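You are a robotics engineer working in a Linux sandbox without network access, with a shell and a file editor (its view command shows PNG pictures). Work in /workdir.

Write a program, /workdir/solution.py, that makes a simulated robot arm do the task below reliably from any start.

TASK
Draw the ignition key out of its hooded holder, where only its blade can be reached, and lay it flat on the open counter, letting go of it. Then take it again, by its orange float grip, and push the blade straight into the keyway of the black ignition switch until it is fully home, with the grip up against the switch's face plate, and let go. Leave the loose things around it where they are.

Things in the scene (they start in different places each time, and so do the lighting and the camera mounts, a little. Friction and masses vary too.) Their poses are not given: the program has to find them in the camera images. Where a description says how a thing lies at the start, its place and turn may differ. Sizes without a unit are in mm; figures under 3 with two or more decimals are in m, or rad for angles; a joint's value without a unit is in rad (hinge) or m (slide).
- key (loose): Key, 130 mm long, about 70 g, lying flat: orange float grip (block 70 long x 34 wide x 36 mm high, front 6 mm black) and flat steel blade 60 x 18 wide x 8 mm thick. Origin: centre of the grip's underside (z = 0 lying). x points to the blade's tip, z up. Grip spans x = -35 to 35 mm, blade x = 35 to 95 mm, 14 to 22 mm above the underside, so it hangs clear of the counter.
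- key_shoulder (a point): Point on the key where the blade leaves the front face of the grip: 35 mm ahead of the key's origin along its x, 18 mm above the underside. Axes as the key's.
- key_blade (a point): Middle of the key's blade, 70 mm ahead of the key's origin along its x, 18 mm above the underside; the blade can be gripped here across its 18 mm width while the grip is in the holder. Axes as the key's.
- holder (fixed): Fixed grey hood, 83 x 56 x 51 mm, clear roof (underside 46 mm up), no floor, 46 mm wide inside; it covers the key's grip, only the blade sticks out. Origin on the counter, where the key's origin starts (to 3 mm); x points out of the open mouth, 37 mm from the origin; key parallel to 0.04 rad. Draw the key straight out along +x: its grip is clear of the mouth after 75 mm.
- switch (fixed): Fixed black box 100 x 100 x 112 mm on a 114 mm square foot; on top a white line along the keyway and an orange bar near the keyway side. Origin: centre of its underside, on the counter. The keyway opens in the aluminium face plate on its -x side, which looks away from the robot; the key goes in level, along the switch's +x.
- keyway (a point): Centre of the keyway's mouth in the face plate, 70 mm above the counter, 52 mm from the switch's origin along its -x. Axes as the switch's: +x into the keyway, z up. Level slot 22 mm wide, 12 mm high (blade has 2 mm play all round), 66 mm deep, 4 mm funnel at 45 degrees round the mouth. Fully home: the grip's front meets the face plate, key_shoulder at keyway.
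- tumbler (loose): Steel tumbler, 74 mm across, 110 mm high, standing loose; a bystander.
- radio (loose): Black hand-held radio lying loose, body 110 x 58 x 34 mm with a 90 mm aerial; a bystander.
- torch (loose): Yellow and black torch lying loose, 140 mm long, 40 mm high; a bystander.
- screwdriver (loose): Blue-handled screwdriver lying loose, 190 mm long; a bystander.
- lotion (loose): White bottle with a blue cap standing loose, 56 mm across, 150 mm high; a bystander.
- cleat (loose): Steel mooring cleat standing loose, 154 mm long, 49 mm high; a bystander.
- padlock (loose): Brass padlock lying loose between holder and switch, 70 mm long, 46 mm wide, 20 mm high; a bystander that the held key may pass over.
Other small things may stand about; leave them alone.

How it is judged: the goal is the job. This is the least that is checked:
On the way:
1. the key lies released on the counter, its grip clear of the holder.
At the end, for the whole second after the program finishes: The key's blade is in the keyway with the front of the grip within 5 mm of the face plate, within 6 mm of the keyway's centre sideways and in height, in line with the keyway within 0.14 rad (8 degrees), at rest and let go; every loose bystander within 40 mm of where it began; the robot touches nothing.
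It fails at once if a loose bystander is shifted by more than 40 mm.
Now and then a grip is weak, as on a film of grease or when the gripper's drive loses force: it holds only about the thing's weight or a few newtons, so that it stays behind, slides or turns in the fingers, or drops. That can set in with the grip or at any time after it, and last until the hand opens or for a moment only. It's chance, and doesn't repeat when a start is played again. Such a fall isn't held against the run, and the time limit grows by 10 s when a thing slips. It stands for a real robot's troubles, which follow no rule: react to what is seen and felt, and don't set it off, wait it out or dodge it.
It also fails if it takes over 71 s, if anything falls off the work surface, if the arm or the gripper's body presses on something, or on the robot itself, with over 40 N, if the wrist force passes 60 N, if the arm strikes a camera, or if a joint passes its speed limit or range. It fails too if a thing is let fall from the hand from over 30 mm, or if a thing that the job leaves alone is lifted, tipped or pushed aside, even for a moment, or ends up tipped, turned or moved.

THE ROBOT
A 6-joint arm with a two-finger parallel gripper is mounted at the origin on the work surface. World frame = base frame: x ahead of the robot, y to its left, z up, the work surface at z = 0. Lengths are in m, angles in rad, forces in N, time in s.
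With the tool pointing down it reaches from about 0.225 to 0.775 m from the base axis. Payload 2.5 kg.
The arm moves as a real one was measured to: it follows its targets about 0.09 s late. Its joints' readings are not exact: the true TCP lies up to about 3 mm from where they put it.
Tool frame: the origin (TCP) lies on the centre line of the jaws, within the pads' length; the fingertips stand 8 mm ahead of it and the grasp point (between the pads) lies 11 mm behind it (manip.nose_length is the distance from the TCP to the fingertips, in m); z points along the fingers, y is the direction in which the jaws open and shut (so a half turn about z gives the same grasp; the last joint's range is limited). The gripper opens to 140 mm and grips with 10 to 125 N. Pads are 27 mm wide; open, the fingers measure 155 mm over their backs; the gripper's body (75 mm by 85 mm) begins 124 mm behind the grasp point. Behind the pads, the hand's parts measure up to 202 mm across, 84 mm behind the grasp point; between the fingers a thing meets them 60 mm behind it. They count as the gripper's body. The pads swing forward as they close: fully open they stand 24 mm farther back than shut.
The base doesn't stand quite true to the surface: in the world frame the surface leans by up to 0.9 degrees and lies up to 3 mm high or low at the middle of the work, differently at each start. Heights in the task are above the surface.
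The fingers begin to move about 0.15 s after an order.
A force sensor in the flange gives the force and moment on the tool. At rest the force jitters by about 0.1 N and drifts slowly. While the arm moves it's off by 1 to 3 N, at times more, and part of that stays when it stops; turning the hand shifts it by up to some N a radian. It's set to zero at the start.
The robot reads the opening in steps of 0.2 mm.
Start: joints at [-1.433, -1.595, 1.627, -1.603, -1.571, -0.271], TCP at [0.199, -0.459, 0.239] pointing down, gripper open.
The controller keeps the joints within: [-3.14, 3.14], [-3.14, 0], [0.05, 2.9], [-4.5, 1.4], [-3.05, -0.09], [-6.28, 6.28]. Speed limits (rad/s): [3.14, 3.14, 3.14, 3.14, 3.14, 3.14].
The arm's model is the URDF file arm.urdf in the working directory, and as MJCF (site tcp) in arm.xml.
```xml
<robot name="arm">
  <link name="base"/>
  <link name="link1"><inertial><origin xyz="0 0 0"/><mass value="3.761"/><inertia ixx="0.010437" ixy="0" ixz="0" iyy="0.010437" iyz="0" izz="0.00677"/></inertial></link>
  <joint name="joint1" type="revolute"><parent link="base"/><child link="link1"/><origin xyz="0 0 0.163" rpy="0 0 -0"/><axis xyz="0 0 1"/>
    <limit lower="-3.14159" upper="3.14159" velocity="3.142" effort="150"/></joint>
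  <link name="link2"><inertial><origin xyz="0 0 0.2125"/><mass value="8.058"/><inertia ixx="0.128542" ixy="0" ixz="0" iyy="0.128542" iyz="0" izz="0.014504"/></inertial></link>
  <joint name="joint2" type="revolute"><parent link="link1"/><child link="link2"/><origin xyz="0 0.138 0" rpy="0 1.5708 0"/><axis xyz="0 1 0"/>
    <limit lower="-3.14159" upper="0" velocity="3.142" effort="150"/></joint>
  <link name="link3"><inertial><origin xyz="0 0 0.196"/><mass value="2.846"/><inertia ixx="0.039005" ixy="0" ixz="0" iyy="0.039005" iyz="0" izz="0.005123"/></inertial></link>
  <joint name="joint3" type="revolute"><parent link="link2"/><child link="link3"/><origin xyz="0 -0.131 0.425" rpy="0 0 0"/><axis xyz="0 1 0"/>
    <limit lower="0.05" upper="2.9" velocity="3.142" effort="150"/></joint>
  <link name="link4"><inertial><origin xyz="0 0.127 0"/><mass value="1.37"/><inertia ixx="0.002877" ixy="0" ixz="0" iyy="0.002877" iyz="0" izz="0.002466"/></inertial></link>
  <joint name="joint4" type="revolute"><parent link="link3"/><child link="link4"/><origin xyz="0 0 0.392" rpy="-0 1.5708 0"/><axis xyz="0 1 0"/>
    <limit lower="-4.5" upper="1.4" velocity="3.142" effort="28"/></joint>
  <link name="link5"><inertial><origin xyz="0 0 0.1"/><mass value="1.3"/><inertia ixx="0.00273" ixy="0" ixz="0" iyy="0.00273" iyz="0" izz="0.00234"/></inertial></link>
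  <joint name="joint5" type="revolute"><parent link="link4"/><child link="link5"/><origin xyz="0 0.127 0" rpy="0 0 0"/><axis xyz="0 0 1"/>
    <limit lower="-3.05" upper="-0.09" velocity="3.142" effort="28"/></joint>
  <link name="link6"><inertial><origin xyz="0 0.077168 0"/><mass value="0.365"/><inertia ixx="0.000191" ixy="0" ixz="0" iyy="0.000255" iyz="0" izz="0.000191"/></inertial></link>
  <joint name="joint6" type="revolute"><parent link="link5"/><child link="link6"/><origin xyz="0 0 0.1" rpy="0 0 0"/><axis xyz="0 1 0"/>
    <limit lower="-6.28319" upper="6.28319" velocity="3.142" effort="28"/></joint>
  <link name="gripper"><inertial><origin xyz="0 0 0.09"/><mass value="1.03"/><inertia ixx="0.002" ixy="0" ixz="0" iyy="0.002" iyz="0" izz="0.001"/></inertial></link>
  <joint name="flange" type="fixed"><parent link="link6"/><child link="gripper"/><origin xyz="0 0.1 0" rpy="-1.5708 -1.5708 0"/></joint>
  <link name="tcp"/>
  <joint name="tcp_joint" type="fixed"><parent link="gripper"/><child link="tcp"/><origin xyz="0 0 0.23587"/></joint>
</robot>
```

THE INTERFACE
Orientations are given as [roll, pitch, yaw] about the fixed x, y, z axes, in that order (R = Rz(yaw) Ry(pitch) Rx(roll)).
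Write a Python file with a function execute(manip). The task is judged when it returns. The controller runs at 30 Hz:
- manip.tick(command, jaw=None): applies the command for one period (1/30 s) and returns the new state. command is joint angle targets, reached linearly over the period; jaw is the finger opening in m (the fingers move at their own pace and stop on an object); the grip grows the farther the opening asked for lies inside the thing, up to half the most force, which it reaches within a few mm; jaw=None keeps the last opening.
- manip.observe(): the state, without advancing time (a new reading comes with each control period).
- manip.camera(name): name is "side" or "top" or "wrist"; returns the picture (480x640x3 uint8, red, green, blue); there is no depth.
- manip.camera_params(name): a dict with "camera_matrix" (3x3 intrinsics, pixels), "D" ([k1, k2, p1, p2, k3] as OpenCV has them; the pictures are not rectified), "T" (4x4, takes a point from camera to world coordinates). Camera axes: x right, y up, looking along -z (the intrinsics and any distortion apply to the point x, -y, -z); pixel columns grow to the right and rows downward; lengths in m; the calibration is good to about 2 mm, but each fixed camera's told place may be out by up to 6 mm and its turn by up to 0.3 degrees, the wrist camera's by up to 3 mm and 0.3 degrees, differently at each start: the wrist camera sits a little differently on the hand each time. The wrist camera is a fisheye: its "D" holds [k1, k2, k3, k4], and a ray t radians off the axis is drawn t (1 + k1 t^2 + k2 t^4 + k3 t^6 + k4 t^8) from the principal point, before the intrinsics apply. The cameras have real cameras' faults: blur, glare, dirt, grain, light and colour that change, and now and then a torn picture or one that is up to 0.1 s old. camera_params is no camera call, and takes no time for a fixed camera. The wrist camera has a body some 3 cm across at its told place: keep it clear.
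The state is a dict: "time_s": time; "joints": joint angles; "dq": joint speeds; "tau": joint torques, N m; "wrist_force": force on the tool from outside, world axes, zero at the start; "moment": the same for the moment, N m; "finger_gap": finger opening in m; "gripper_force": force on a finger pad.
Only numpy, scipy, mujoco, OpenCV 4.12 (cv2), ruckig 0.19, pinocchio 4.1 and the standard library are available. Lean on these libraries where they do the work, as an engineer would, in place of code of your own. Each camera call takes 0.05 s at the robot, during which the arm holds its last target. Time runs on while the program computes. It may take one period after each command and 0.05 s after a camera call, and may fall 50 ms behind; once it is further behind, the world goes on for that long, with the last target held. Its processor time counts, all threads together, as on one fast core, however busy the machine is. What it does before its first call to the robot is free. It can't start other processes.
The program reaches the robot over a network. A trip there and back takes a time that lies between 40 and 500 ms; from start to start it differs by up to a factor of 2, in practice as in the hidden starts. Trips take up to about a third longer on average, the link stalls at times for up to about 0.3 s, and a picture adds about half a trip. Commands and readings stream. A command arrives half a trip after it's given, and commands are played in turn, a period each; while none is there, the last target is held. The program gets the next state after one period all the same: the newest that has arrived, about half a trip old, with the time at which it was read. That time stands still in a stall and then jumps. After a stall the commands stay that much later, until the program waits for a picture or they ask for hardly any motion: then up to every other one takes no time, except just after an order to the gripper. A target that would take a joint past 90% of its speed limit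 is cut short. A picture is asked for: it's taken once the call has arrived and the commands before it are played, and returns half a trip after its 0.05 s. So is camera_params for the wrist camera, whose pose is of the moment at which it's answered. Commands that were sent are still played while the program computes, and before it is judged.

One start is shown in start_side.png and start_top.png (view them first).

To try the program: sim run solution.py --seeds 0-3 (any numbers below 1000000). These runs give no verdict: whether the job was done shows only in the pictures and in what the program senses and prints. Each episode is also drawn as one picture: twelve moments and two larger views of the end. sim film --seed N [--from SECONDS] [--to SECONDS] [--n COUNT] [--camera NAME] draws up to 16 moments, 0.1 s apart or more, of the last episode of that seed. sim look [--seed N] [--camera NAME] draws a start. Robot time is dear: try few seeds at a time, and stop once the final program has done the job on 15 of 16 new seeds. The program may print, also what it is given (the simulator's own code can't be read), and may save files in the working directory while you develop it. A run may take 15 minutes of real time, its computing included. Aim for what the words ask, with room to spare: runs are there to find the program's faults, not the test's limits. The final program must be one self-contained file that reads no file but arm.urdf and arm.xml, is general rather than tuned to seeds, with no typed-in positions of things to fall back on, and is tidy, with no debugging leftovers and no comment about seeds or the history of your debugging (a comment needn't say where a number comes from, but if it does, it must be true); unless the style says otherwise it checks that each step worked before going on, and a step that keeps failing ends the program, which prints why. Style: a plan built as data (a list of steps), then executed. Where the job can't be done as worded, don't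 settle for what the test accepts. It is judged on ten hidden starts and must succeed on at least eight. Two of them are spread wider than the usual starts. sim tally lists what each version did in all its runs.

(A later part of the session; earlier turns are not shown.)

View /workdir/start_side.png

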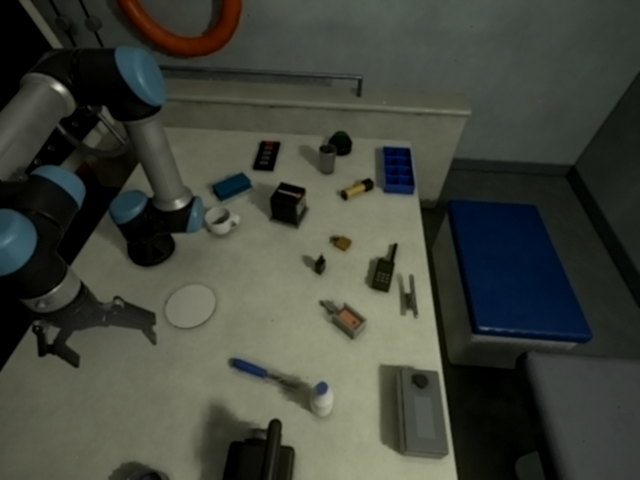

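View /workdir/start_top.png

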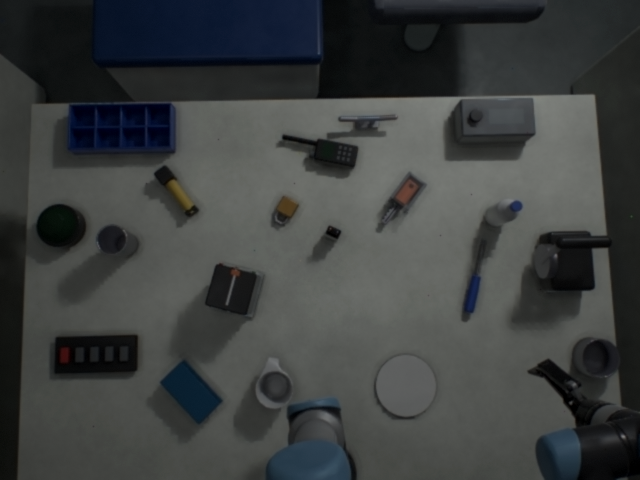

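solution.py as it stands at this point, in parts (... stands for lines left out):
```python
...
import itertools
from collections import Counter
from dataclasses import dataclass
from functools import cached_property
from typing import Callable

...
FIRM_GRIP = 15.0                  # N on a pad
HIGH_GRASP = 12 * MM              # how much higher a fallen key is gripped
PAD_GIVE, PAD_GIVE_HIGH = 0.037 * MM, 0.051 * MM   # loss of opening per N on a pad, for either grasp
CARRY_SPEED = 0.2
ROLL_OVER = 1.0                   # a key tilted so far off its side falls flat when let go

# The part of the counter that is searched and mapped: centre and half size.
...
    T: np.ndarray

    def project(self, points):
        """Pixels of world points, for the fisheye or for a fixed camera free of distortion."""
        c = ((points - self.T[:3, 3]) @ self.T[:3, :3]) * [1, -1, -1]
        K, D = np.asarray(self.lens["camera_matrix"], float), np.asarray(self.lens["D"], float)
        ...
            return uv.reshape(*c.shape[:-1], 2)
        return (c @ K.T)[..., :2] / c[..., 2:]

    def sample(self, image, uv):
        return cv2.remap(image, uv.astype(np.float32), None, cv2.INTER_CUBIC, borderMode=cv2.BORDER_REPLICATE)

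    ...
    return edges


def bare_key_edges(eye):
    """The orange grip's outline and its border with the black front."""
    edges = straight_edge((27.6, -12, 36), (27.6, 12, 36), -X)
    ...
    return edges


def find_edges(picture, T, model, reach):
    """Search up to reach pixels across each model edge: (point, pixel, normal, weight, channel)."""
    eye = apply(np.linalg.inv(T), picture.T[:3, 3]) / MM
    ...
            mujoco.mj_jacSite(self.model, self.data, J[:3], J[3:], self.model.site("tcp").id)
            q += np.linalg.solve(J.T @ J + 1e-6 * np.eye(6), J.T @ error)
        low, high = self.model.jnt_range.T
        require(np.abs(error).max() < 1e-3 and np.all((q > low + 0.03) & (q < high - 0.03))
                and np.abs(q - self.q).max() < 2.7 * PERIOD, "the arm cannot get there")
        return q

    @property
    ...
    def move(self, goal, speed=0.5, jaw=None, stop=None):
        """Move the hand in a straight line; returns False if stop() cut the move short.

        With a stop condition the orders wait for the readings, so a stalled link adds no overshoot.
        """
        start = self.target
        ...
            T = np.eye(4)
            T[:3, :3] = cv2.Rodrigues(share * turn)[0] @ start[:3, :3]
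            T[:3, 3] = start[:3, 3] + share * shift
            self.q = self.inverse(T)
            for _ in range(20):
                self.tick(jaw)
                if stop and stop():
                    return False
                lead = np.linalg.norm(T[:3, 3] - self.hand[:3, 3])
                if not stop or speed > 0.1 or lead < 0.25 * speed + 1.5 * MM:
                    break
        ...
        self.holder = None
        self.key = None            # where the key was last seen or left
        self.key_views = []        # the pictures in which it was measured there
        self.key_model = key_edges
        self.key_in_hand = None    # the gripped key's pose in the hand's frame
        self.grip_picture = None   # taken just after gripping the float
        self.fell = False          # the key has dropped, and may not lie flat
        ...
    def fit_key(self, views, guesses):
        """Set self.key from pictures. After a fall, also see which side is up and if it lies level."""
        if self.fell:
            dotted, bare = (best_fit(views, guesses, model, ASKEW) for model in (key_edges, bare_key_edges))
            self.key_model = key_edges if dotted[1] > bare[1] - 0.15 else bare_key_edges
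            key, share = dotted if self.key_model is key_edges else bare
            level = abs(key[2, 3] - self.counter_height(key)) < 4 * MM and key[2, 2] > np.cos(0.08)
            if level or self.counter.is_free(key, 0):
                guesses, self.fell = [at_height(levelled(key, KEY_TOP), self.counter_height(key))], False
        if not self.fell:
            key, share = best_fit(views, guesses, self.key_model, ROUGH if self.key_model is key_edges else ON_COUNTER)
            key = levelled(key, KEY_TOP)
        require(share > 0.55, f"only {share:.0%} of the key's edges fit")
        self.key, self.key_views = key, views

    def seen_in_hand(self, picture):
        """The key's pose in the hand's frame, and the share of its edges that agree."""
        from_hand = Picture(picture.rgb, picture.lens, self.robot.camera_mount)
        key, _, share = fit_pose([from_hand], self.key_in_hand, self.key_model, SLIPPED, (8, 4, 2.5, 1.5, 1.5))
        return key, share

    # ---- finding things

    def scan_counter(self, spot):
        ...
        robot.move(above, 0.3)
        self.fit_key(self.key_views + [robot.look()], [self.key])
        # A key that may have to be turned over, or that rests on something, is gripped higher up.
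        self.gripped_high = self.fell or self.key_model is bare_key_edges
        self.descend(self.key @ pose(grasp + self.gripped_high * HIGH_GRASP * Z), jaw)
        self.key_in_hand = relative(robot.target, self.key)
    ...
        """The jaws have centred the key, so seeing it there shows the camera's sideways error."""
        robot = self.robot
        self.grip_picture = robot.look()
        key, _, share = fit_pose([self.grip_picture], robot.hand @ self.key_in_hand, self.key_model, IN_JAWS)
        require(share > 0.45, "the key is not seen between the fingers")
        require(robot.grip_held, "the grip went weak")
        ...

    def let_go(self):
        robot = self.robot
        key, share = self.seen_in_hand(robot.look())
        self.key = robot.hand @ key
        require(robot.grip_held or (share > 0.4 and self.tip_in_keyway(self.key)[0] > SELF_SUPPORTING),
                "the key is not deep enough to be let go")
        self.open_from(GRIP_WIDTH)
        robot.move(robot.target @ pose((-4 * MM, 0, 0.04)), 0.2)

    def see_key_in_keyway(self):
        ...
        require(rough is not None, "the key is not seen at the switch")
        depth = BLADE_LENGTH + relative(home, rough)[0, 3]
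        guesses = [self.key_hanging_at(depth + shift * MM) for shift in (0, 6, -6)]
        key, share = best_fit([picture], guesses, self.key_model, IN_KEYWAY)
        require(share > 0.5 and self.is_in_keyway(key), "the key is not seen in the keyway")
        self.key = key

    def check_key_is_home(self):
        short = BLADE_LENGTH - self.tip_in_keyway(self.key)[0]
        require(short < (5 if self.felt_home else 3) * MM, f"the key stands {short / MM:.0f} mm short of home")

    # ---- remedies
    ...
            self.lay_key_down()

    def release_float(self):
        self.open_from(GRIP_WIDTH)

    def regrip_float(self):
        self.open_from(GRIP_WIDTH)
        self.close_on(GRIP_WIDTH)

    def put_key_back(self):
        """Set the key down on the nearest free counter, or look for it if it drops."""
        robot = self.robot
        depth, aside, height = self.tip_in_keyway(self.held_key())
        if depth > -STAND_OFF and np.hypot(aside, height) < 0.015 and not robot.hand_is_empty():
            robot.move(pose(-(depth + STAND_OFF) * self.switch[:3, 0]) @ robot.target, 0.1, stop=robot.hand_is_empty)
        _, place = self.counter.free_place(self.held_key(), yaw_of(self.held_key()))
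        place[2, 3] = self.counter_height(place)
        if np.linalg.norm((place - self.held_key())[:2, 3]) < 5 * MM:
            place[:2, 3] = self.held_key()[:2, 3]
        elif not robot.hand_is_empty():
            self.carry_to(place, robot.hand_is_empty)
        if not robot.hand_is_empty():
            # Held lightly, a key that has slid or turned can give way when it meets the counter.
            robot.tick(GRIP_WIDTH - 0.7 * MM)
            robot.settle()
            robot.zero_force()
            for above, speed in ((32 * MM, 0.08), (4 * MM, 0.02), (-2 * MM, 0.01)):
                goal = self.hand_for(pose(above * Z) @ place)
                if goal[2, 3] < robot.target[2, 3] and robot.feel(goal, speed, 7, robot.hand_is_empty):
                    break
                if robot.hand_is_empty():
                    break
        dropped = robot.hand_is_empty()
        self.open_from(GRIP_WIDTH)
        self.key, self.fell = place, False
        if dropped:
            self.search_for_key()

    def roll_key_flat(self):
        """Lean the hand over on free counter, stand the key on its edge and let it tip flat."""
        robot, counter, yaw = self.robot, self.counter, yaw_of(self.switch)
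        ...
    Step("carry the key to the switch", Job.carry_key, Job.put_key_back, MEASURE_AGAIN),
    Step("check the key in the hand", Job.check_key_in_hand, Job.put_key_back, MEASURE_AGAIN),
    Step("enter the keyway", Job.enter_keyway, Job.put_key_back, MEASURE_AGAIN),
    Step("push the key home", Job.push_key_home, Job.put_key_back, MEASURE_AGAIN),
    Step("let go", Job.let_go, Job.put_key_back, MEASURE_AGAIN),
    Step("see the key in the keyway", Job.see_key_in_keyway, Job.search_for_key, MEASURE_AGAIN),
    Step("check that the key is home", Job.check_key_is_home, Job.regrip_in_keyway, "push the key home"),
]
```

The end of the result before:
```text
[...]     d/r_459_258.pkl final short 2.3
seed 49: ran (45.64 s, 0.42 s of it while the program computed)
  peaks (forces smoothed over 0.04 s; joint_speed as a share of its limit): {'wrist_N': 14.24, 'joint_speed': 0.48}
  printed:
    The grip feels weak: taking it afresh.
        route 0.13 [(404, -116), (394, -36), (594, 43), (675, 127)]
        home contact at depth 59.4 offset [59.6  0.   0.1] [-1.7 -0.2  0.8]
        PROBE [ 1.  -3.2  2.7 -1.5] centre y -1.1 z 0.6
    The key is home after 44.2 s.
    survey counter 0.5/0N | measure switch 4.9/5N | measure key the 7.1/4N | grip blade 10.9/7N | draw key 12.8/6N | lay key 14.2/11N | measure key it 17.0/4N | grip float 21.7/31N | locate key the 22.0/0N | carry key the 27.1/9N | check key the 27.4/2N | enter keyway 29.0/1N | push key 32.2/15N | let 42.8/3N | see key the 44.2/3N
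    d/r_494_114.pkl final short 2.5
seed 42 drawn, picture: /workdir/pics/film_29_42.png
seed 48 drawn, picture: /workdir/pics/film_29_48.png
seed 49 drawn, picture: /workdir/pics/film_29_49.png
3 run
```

```bash
cd /workdir; cat > ed11.py <<'E'
exec(open('edlib.py').read())
between('def bare_key_edges','def find_edges','''def key_edges(eye, dot, groove):
    """The orange grip's outline and black front and, if in view, its dot and the blade's groove."""
    edges = straight_edge((27.6, -12, 36), (27.6, 12, 36), -X)
    for a, b, out, faces in silhouette(eye, (-34.7, -16.8, 0), (31, 16.8, 36), 3.5, 3):
        if faces[0] <= 0 and faces[2] != 0:
            edges += straight_edge(a, b, -out, ORANGE)
    if dot:
        ring = [np.cos(angle) * X + np.sin(angle) * Y for angle in np.arange(16) * np.pi / 8]
        edges += [([-20.6, 0, 36.2] + 5.4 * out, np.cross(Z, out), out, LIGHT) for out in ring]
    if groove:
        for s in (-1, 1):
            edges += straight_edge((52, 4 + 1.9 * s, 22), (84, 4 + 1.9 * s, 22), s * Y)
    return edges


def key_model(face_up, blade_hidden=False):
    return partial(key_edges, dot=face_up, groove=face_up and not blade_hidden)


''')
rep("import cached_property","import cached_property, partial")
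rep("        self.key_model = key_edges\n","        self.face_up = True        # its dot and groove are on top\n")
between("            dotted, bare = (best_fit","            level = abs",'''            marked, bare = (best_fit(views, guesses, key_model(face_up), ASKEW) for face_up in (True, False))
            self.face_up = marked[1] > max(bare[1] - 0.15, 0.6)
            key, share = marked if self.face_up else bare
''')
rep("best_fit(views, guesses, self.key_model, ROUGH if self.key_model is key_edges else ON_COUNTER)","best_fit(views, guesses, key_model(self.face_up), ROUGH if self.face_up else ON_COUNTER)")
between("    def seen_in_hand","    # ---- finding things",'''    def seen_in_hand(self, picture):
        """The key's pose in the hand's frame, and the share of its edges that agree."""
        from_hand = Picture(picture.rgb, picture.lens, self.robot.camera_mount)
        guesses = [self.key_in_hand @ pose(-slid * MM * X) for slid in (0, 8, 16, 24)]
        return best_fit([from_hand], guesses, key_model(self.face_up, blade_hidden=True), SLIPPED)

''')
rep("self.fell or self.key_model is bare_key_edges","self.fell or not self.face_up")
rep("        key, _, share = fit_pose([self.grip_picture], robot.hand @ self.key_in_hand, self.key_model, IN_JAWS)",
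"        guesses = [robot.hand @ self.key_in_hand @ pose(aside * MM * Y) for aside in (0, 3, -3)]\n        key, share = best_fit([self.grip_picture], guesses, key_model(self.face_up), IN_JAWS)")
rep("best_fit([picture], guesses, self.key_model, IN_KEYWAY)","best_fit([picture], guesses, key_model(self.face_up, blade_hidden=True), IN_KEYWAY)")
between("        key, share = self.seen_in_hand(robot.look())\n        self.key = robot.hand","        self.open_from(GRIP_WIDTH)\n        robot.move(robot.target @",'''        if not (robot.grip_held and self.felt_home):
            key, share = self.seen_in_hand(robot.look())
            require(share > 0.45 and self.tip_in_keyway(robot.hand @ key)[0] > SELF_SUPPORTING,
                    "the key is not deep enough to be let go")
''')
rep("(5 if self.felt_home else 3) * MM","(5 if self.felt_home else 3.5) * MM")
rep('''    Step("push the key home"''','''    Step("check that it did not slide back", Job.check_key_in_hand, Job.put_key_back, MEASURE_AGAIN),
    Step("push the key home"''')
between("    def put_key_back(self)","    def roll_key_flat",'''    def put_key_back(self):
        """Set the key down on the nearest free counter, or look for it if it drops."""
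        robot, empty = self.robot, self.robot.hand_is_empty
        depth, aside, height = self.tip_in_keyway(self.held_key())
        if depth > -STAND_OFF and np.hypot(aside, height) < 0.015 and not empty():
            robot.move(pose(-(depth + STAND_OFF) * self.switch[:3, 0]) @ robot.target, 0.1, stop=empty)
        key = self.held_key()
        _, place = self.counter.free_place(key, yaw_of(key))
        place[2, 3] = self.counter_height(place)
        if np.linalg.norm((place - key)[:2, 3]) > 5 * MM and not empty():
            self.carry_to(place, empty)
        robot.settle()
        robot.zero_force()
        # Held lightly at the end, a key that has slid or turned can give way on the counter.
        light = GRIP_WIDTH - 0.7 * MM
        for above, speed, jaw in ((28 * MM, 0.06, None), (4 * MM, 0.02, light), (-2 * MM, 0.01, light)):
            if empty():
                break
            robot.tick(jaw)
            if robot.feel(self.hand_for(pose(above * Z) @ place), speed, 7 if jaw else 20, empty):
                break
        dropped = empty()
        self.open_from(GRIP_WIDTH)
        self.key, self.fell = place, False
        if dropped:
            self.search_for_key()

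''')
rep('''        require(np.abs(error).max() < 1e-3 and np.all((q > low + 0.03) & (q < high - 0.03))
                and np.abs(q - self.q).max() < 2.7 * PERIOD, "the arm cannot get there")
''','''        reached = np.abs(error).max() < 1e-3 and np.abs(q - self.q).max() < 0.5
        require(reached and np.all((q > low + 0.03) & (q < high - 0.03)), "the arm cannot get there")
''')
rep('''            self.q = self.inverse(T)
''','''            q = self.inverse(T)
            while (excess := np.abs(q - self.q).max() / (JOINT_SPEED * PERIOD)) > 1:
                self.q = self.q + (q - self.q) / np.ceil(excess)
                self.tick(jaw)
            self.q = q
''')
rep("CARRY_SPEED = 0.2\n","JOINT_SPEED, CARRY_SPEED = 2.4, 0.2\n")
rep("With a stop condition the orders wait for the readings, so a stalled link adds no overshoot.","In a slow move with a stop condition the orders wait for the readings, so that a stalled\n        link adds little overshoot.")
between('''        """Pixels of world points''','''    def sample(self''','''        """Pixels of world points."""
        c = ((points - self.T[:3, 3]) @ self.T[:3, :3]) * [1, -1, -1]
        K, D = np.asarray(self.lens["camera_matrix"], float), np.asarray(self.lens["D"], float)
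        if len(D) == 4:
            uv = cv2.fisheye.distortPoints((c[..., :2] / c[..., 2:]).reshape(-1, 1, 2), K, D)
        elif D.any():
            uv, _ = cv2.projectPoints(c.reshape(-1, 1, 3), np.zeros(3), np.zeros(3), K, D)
        else:
            uv = (c @ K.T)[..., :2] / c[..., 2:]
        return uv.reshape(*c.shape[:-1], 2)

''')
done()
E
python3 ed11.py; cat > hang.py <<'E'
_p=Job.push_key_home; N=[0]
def part(job):
    N[0]+=1
    if N[0]>1: return _p(job)
    job.slide(DEPTH-job.tip_in_keyway(job.held_key())[0],job.switch[:3,0],.035,5,job.robot.hand_is_empty); job.felt_home=False
i=[s.name for s in PLAN].index('push the key home'); s=PLAN[i]; PLAN[i]=_wrap(Step(s.name,part,s.remedy,s.resume))
VERB=1
E
(cat solution.py dbg.py; echo DEPTH=.034; cat hang.py) > dev.py; sim run dev.py --seeds 50;  (cat solution.py dbg.py; echo "EMU=[('carry',1.6,.0339)]"; cat drop.py) > dev2.py; sim run dev2.py --seeds 51; (cat solution.py dbg.py; echo "EMU=[('carry',2.5,.037)]"; cat drop.py) > dev3.py; sim run dev3.py --seeds 35,52
```

```text
seed 50: ran (64.75 s, 0.47 s of it while the program computed)
  peaks (forces smoothed over 0.04 s; joint_speed as a share of its limit): {'wrist_N': 30.57, 'joint_speed': 0.49}
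  printed:
        fit measure the switch [492.9 151.7   1.4  -0.6   0.1 176.4] tw 12.3 share 0.99
        fit measure the key in the [ 564.9 -233.2   -1.2   -0.    -0.   153.2] tw 0.0 share 0.82
        fit grip the blade [ 564.8 -233.7   -0.7    0.2   -0.1  153.4] tw 0.0 share 0.82
    The grip feels weak: taking it afresh.
        fit measure the key where  [ 471.6 -184.6   -0.5    0.    -0.1  152.6] tw 0.0 share 0.92
        fit grip the float [ 471.4 -184.9   -0.4    0.1   -0.   152.7] tw -0.0 share 0.93
        fit locate the key in the  [ 471.5 -185.4   -0.1    0.     0.1  152.2] tw 0.0 share 0.86
        route 0.062 [(471, -185), (421, 14), (661, 54), (674, 139)]
        fit check the key in the h [  1.8   0.7 -17.   -0.   -1.9   0.1] tw -0.0 share 0.81
        fit check the key in the h [  0.1   0.9 -16.7  -0.    0.4   0.3] tw -0.0 share 0.88
        fit check that it did not  [  1.7   0.7 -16.8  -0.   -2.   -0.2] tw 0.0 share 0.70
        fit check that it did not  [ -5.7   2.4 -13.5  -0.   -3.7  -0. ] tw -0.0 share 0.58
        fit check that it did not  [-16.4   1.6 -16.7  -0.   -0.1  -0.4] tw 0.0 share 0.55
        fit check that it did not  [-23.5  -0.2 -14.8   0.   -1.3   0.1] tw -0.0 share 0.36
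        fit check that it did not  [  0.1   0.9 -16.7  -0.    0.4   0.3] tw -0.0 share 0.88
        fit let go [  1.7   0.8 -16.8  -0.   -1.7   0.2] tw -0.0 share 0.81
        fit see the key in the key [613.6 145.1  22.3   0.1 -20.8 177. ] tw -0.0 share 0.44
        fit see the key in the key [614.1 145.1  27.5   0.3 -17.3 176.5] tw -0.0 share 0.52
        fit see the key in the key [613.6 145.1  22.3   0.1 -20.8 177. ] tw -0.0 share 0.44
    33.6 s, check that the key is home: the key stands 44 mm short of home
    42.4 s, push the key home: the blade jams in the keyway
        route 0.062 [(674, 139), (684, 159)]
        fit measure the key where  [697.7 160.7   0.9   0.1  -0.  175.6] tw 0.0 share 0.96
        fit grip the float [697.5 160.    1.6   0.2  -0.1 175.7] tw -0.0 share 0.94
        fit locate the key in the  [697.9 159.7   1.9  -0.    0.  175.3] tw 0.0 share 0.80
        route 0.062 [(697, 159), (674, 139)]
        fit check the key in the h [  1.5   0.7 -17.4  -0.   -1.9   0.2] tw -0.0 share 0.83
        fit check the key in the h [  1.7   0.7 -17.5  -0.   -1.7  -0.2] tw 0.0 share 0.88
        fit check that it did not  [  1.7   0.6 -17.6  -0.   -2.2  -0.2] tw 0.0 share 0.81
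        fit check that it did not  [  1.7   0.7 -17.5  -0.   -1.7  -0.2] tw 0.0 share 0.88
        fit see the key in the key [580.4 144.8  48.6  -0.2  -4.4 176.5] tw 0.0 share 1.00
    The key is home after 63.4 s.
    survey counter 0.5/0N | measure switch 5.1/7N | measure key the 7.8/7N | grip blade 12.5/6N | draw key 14.4/5N | lay key 15.7/10N | measure key it 18.7/4N | grip float 22.4/5N | locate key the 22.7/0N | carry key the 27.6/8N | check key the 28.0/1N | enter keyway 29.6/1N | check it not back 29.9/1N | push key 30.9/1N | let 32.1/3N | see key the 33.6/4N | push key 42.4/10N | measure key it 50.0/4N | grip float 53.7/4N | locate key the 53.9/0N | carry key the 55.6/7N | check key the 56.1/2N | enter keyway 57.7/1N | check it not back 58.2/1N | push key 61.1/10N | let 61.9/3N | see key the 63.4/3N
    d/r_492_151.pkl final short 2.6
seed 50 drawn, picture: /workdir/pics/film_30_50.png
1 run
seed 51: ran (50.53 s, 0.65 s of it while the program computed)
  peaks (forces smoothed over 0.04 s; joint_speed as a share of its limit): {'wrist_N': 9.74, 'joint_speed': 0.45}
  printed:
        route 0.13 [(502, -282), (652, -82), (717, 111)]
        EMU ('carry', 1.6, 0.0339) 23.3833 [ 511.  -270.5  146.5    0.    -0.   121.4]
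    23.6 s, carry the key to the switch: the grip went weak on the way
        route 0.13 [(539, -234), (649, -74), (717, 111)]
    The key is home after 49.2 s.
    survey counter 0.6/0N | measure switch 5.2/5N | measure key the 8.0/4N | grip blade 11.6/4N | draw key 13.4/5N | lay key 15.0/7N | measure key it 17.9/4N | grip float 21.5/5N | locate key the 21.8/0N | carry key the 23.6/7N | measure key it 31.2/5N | grip float 34.9/4N | locate key the 35.1/0N | carry key the 40.5/7N | check key the 41.0/2N | enter keyway 43.5/4N | check it not back 43.8/1N | push key 46.9/10N | let 47.8/3N | see key the 49.2/4N
    d/r_538_81.pkl final short 2.5
seed 51 drawn, picture: /workdir/pics/film_31_51.png
1 run
seed 35: ran (45.68 s, 0.65 s of it while the program computed)
  peaks (forces smoothed over 0.04 s; joint_speed as a share of its limit): {'wrist_N': 9.86, 'joint_speed': 0.45}
  printed:
        route 0.062 [(441, -183), (471, 16), (711, 96), (739, 165)]
        EMU ('carry', 2.5, 0.037) 24.525 [493.2  23.4  79.1   0.    0.  168.3]
    24.8 s, carry the key to the switch: the grip went weak on the way
        route 0.062 [(575, 51), (535, 51)]
        route 0.062 [(554, 35), (704, 75), (739, 165)]
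    The key is home after 44.3 s.
    survey counter 0.6/1N | measure switch 5.4/6N | measure key the 8.0/4N | grip blade 11.8/4N | draw key 13.6/5N | lay key 15.1/10N | measure key it 18.1/4N | grip float 21.7/9N | locate key the 22.0/0N | carry key the 24.8/8N | measure key it 29.7/4N | grip float 33.5/5N | locate key the 33.7/0N | carry key the 36.8/7N | check key the 37.2/1N | enter keyway 38.8/1N | check it not back 39.2/1N | push key 42.0/10N | let 42.8/3N | see key the 44.3/4N
    d/r_561_201.pkl final short 2.9
seed 52: ran (46.93 s, 0.42 s of it while the program computed)
  peaks (forces smoothed over 0.04 s; joint_speed as a share of its limit): {'wrist_N': 9.92, 'joint_speed': 0.65}
  printed:
        route 0.062 [(586, -140), (554, 282)]
        EMU ('carry', 2.5, 0.037) 25.7 [564.3 139.6  77.6   0.   -0.  156.3]
    26.1 s, carry the key to the switch: the grip went weak on the way
        route 0.062 [(555, 261), (545, 221)]
        route 0.062 [(560, 218), (554, 282)]
    The key is home after 45.5 s.
    survey counter 0.6/0N | measure switch 5.8/4N | measure key the 8.9/4N | grip blade 12.7/5N | draw key 14.6/4N | lay key 16.1/11N | measure key it 19.2/4N | grip float 22.9/4N | locate key the 23.2/0N | carry key the 26.1/7N | measure key it 31.4/4N | grip float 35.2/4N | locate key the 35.6/0N | carry key the 37.7/7N | check key the 38.2/2N | enter keyway 40.0/1N | check it not back 40.4/1N | push key 43.2/9N | let 44.0/3N | see key the 45.5/4N
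    d/r_372_286.pkl final short 2.7
seed 35 drawn, picture: /workdir/pics/film_33_35.png
seed 52 drawn, picture: /workdir/pics/film_33_52.png
2 run
```

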